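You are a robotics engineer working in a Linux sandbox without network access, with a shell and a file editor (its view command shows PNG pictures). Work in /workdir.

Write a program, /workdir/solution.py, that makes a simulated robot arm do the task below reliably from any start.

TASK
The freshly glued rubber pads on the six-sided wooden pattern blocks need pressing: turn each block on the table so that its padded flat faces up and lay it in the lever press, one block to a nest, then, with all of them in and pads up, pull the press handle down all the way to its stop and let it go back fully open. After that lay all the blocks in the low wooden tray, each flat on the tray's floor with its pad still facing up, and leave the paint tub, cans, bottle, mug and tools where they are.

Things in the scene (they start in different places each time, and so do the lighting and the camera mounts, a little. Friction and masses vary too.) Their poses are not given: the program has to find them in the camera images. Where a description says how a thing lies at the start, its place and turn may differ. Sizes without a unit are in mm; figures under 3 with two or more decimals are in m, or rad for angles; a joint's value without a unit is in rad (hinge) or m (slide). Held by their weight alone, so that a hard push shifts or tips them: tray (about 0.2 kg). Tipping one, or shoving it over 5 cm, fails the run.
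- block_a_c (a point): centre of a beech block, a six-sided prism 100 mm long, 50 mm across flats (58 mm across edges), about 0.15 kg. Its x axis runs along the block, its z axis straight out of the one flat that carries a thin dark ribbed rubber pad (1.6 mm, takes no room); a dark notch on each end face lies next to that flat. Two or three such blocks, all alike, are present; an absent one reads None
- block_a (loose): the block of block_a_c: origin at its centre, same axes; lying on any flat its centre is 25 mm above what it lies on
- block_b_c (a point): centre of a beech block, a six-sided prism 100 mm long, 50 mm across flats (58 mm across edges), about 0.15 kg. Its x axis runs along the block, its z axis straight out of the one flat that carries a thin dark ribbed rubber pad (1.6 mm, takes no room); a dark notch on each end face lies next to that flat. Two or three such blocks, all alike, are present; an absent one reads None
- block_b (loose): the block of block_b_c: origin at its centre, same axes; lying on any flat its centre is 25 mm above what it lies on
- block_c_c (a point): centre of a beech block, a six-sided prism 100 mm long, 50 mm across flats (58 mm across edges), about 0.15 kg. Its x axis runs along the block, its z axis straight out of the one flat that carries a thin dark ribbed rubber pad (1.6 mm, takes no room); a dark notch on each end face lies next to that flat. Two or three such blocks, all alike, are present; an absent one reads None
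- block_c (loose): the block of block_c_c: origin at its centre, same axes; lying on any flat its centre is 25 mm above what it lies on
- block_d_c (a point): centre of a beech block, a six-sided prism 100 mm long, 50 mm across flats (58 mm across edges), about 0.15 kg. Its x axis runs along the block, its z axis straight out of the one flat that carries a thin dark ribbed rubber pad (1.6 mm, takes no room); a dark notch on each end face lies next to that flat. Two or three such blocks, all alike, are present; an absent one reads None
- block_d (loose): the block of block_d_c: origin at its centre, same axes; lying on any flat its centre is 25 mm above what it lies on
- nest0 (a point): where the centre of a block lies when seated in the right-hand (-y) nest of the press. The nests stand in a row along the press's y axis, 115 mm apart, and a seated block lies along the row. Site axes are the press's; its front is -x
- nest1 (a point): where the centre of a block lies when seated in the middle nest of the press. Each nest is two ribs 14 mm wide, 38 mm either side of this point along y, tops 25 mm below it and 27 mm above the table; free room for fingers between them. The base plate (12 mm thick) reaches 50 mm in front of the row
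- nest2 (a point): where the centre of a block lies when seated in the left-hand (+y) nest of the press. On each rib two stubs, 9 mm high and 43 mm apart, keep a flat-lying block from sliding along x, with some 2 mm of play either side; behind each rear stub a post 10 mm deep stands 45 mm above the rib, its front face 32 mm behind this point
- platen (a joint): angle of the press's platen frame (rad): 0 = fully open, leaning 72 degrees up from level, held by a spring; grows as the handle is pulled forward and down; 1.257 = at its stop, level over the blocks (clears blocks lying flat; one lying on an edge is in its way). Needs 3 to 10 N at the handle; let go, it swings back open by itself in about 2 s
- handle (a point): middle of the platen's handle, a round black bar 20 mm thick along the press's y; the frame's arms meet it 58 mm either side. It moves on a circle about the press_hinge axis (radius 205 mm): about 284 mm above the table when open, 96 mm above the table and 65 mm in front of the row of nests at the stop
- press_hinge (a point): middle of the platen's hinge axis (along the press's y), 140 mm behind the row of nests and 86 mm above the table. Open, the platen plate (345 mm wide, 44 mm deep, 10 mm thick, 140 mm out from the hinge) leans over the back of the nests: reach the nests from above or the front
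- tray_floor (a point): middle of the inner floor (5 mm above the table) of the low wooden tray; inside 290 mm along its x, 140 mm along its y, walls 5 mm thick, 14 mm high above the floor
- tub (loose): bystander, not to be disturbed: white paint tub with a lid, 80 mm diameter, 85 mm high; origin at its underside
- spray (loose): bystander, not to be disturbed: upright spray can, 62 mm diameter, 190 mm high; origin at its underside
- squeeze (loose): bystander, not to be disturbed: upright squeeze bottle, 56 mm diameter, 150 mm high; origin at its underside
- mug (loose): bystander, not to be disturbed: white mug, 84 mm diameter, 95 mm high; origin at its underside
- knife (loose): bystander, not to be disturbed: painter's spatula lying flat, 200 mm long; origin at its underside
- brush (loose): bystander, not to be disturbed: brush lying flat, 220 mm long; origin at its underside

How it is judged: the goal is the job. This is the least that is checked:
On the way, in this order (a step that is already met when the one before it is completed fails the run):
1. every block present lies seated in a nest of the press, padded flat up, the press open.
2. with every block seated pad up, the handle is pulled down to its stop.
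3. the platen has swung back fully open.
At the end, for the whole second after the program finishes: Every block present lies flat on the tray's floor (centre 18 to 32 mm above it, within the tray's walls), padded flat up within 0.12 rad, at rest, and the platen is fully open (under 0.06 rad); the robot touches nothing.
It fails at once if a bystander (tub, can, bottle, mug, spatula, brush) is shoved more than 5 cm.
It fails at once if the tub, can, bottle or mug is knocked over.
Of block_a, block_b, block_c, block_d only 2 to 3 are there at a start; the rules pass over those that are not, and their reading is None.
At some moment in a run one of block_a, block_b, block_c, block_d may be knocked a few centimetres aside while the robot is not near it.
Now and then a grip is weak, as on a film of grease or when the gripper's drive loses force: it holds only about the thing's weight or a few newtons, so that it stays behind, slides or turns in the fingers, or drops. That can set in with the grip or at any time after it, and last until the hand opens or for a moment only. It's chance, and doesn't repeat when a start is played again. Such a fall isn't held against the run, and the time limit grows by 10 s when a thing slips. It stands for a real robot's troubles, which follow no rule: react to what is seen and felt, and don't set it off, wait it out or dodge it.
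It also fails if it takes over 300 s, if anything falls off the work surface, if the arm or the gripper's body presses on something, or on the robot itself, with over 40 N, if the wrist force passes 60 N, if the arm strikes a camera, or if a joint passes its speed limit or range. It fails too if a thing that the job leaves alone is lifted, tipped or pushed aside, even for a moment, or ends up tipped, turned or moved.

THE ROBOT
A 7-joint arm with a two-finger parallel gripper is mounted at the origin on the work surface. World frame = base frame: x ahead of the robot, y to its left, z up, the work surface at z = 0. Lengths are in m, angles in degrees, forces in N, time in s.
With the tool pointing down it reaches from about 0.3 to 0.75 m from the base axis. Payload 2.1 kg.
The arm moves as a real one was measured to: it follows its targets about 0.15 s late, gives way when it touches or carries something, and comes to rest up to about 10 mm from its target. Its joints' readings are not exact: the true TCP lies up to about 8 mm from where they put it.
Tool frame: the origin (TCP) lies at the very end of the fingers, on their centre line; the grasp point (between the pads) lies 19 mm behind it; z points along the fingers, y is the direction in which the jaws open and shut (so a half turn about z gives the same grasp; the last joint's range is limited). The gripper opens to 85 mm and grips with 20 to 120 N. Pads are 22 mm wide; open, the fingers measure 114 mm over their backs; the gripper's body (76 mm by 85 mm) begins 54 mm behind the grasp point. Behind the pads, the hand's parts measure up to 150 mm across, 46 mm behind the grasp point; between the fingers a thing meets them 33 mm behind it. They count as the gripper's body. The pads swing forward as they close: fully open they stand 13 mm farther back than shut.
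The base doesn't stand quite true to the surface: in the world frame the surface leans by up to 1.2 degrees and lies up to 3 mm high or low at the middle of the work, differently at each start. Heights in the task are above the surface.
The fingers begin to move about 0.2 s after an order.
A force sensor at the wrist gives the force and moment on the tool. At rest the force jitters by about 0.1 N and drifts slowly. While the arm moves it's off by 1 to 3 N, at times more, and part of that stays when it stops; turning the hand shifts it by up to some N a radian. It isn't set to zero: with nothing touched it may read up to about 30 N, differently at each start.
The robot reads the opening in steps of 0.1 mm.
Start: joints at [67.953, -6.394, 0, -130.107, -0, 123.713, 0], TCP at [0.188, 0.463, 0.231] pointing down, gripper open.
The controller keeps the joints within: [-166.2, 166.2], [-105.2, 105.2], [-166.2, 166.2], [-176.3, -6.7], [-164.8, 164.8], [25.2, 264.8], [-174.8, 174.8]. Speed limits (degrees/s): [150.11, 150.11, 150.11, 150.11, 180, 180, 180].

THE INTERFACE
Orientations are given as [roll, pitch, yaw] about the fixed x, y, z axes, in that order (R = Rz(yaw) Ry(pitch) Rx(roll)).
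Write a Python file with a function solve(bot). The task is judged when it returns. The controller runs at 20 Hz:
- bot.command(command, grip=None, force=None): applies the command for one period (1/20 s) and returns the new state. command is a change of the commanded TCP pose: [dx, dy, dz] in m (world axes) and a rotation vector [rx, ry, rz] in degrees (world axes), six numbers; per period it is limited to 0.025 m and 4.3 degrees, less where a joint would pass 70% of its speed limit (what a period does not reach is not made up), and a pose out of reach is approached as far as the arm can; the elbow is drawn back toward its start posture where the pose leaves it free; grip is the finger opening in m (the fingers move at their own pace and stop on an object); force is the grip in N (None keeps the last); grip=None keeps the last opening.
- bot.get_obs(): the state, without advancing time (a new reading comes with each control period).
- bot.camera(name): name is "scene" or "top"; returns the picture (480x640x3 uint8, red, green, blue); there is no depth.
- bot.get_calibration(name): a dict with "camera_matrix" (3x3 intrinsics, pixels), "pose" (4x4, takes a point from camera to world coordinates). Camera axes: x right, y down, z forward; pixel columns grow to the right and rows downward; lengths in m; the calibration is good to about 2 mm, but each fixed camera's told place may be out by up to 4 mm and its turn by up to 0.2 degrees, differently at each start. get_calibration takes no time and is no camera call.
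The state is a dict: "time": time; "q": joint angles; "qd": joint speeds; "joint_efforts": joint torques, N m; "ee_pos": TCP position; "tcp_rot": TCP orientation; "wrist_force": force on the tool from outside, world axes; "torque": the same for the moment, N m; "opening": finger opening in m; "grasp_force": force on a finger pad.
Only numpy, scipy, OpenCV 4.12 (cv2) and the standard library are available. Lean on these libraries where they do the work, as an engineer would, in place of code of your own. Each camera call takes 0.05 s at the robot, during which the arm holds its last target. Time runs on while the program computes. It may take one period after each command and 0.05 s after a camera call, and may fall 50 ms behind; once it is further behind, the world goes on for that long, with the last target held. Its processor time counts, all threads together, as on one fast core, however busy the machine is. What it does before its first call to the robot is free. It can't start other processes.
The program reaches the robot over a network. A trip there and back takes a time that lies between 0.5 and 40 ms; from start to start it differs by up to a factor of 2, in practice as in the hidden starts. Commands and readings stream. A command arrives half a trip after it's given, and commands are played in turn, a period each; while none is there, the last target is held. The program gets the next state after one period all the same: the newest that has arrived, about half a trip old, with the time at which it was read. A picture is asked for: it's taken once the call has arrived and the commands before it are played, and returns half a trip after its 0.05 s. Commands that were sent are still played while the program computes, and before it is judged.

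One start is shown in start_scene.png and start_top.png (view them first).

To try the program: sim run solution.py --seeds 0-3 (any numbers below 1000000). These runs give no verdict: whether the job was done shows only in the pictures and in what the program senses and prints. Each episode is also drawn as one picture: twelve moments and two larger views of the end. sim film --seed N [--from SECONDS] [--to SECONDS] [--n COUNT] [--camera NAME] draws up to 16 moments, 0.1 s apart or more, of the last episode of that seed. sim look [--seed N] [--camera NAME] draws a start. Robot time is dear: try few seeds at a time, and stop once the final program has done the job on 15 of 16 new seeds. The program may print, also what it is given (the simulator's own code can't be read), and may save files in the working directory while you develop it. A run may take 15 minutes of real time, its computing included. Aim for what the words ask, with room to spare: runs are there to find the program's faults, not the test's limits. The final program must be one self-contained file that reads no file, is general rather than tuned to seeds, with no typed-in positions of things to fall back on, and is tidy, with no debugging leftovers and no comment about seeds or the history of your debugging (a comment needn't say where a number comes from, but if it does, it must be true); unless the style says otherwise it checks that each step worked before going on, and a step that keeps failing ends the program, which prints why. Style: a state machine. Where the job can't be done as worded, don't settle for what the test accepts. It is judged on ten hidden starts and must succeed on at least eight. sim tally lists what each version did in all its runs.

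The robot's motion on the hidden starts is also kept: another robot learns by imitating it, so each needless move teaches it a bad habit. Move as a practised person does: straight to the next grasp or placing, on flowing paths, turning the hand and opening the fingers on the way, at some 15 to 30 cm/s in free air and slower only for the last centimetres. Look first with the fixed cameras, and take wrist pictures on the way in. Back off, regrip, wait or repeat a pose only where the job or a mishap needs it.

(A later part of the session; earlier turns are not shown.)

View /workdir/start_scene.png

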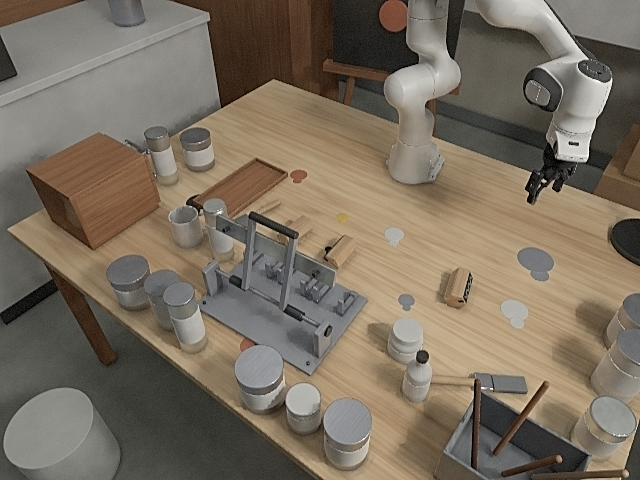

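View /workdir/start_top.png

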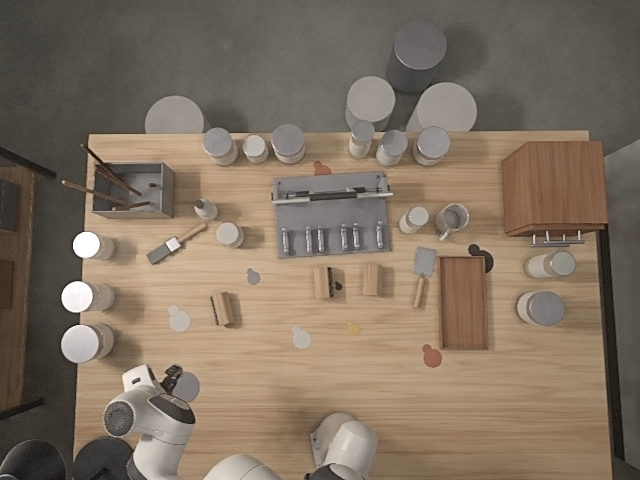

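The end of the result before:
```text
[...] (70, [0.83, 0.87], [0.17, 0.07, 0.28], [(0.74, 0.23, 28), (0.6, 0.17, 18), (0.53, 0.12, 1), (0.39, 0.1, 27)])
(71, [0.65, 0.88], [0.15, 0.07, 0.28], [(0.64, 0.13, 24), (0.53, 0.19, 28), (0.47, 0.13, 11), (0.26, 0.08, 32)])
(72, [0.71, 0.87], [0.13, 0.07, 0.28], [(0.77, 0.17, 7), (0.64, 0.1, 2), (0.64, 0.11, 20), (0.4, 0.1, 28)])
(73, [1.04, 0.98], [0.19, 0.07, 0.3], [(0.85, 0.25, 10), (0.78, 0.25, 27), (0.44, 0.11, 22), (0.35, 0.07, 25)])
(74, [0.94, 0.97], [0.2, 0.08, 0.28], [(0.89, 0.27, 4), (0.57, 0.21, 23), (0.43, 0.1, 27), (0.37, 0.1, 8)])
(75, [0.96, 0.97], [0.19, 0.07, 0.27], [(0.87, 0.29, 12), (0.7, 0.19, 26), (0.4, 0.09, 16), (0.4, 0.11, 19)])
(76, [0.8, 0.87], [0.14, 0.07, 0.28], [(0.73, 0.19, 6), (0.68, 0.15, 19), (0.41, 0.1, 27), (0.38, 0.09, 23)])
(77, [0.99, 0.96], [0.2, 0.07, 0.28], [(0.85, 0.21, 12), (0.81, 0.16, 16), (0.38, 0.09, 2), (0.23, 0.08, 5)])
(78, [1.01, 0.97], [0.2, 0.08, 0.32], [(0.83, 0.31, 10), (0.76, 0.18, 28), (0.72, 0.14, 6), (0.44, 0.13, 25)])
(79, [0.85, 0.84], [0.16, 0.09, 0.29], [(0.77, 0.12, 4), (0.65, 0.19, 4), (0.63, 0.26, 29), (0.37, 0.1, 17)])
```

View /workdir/a.png

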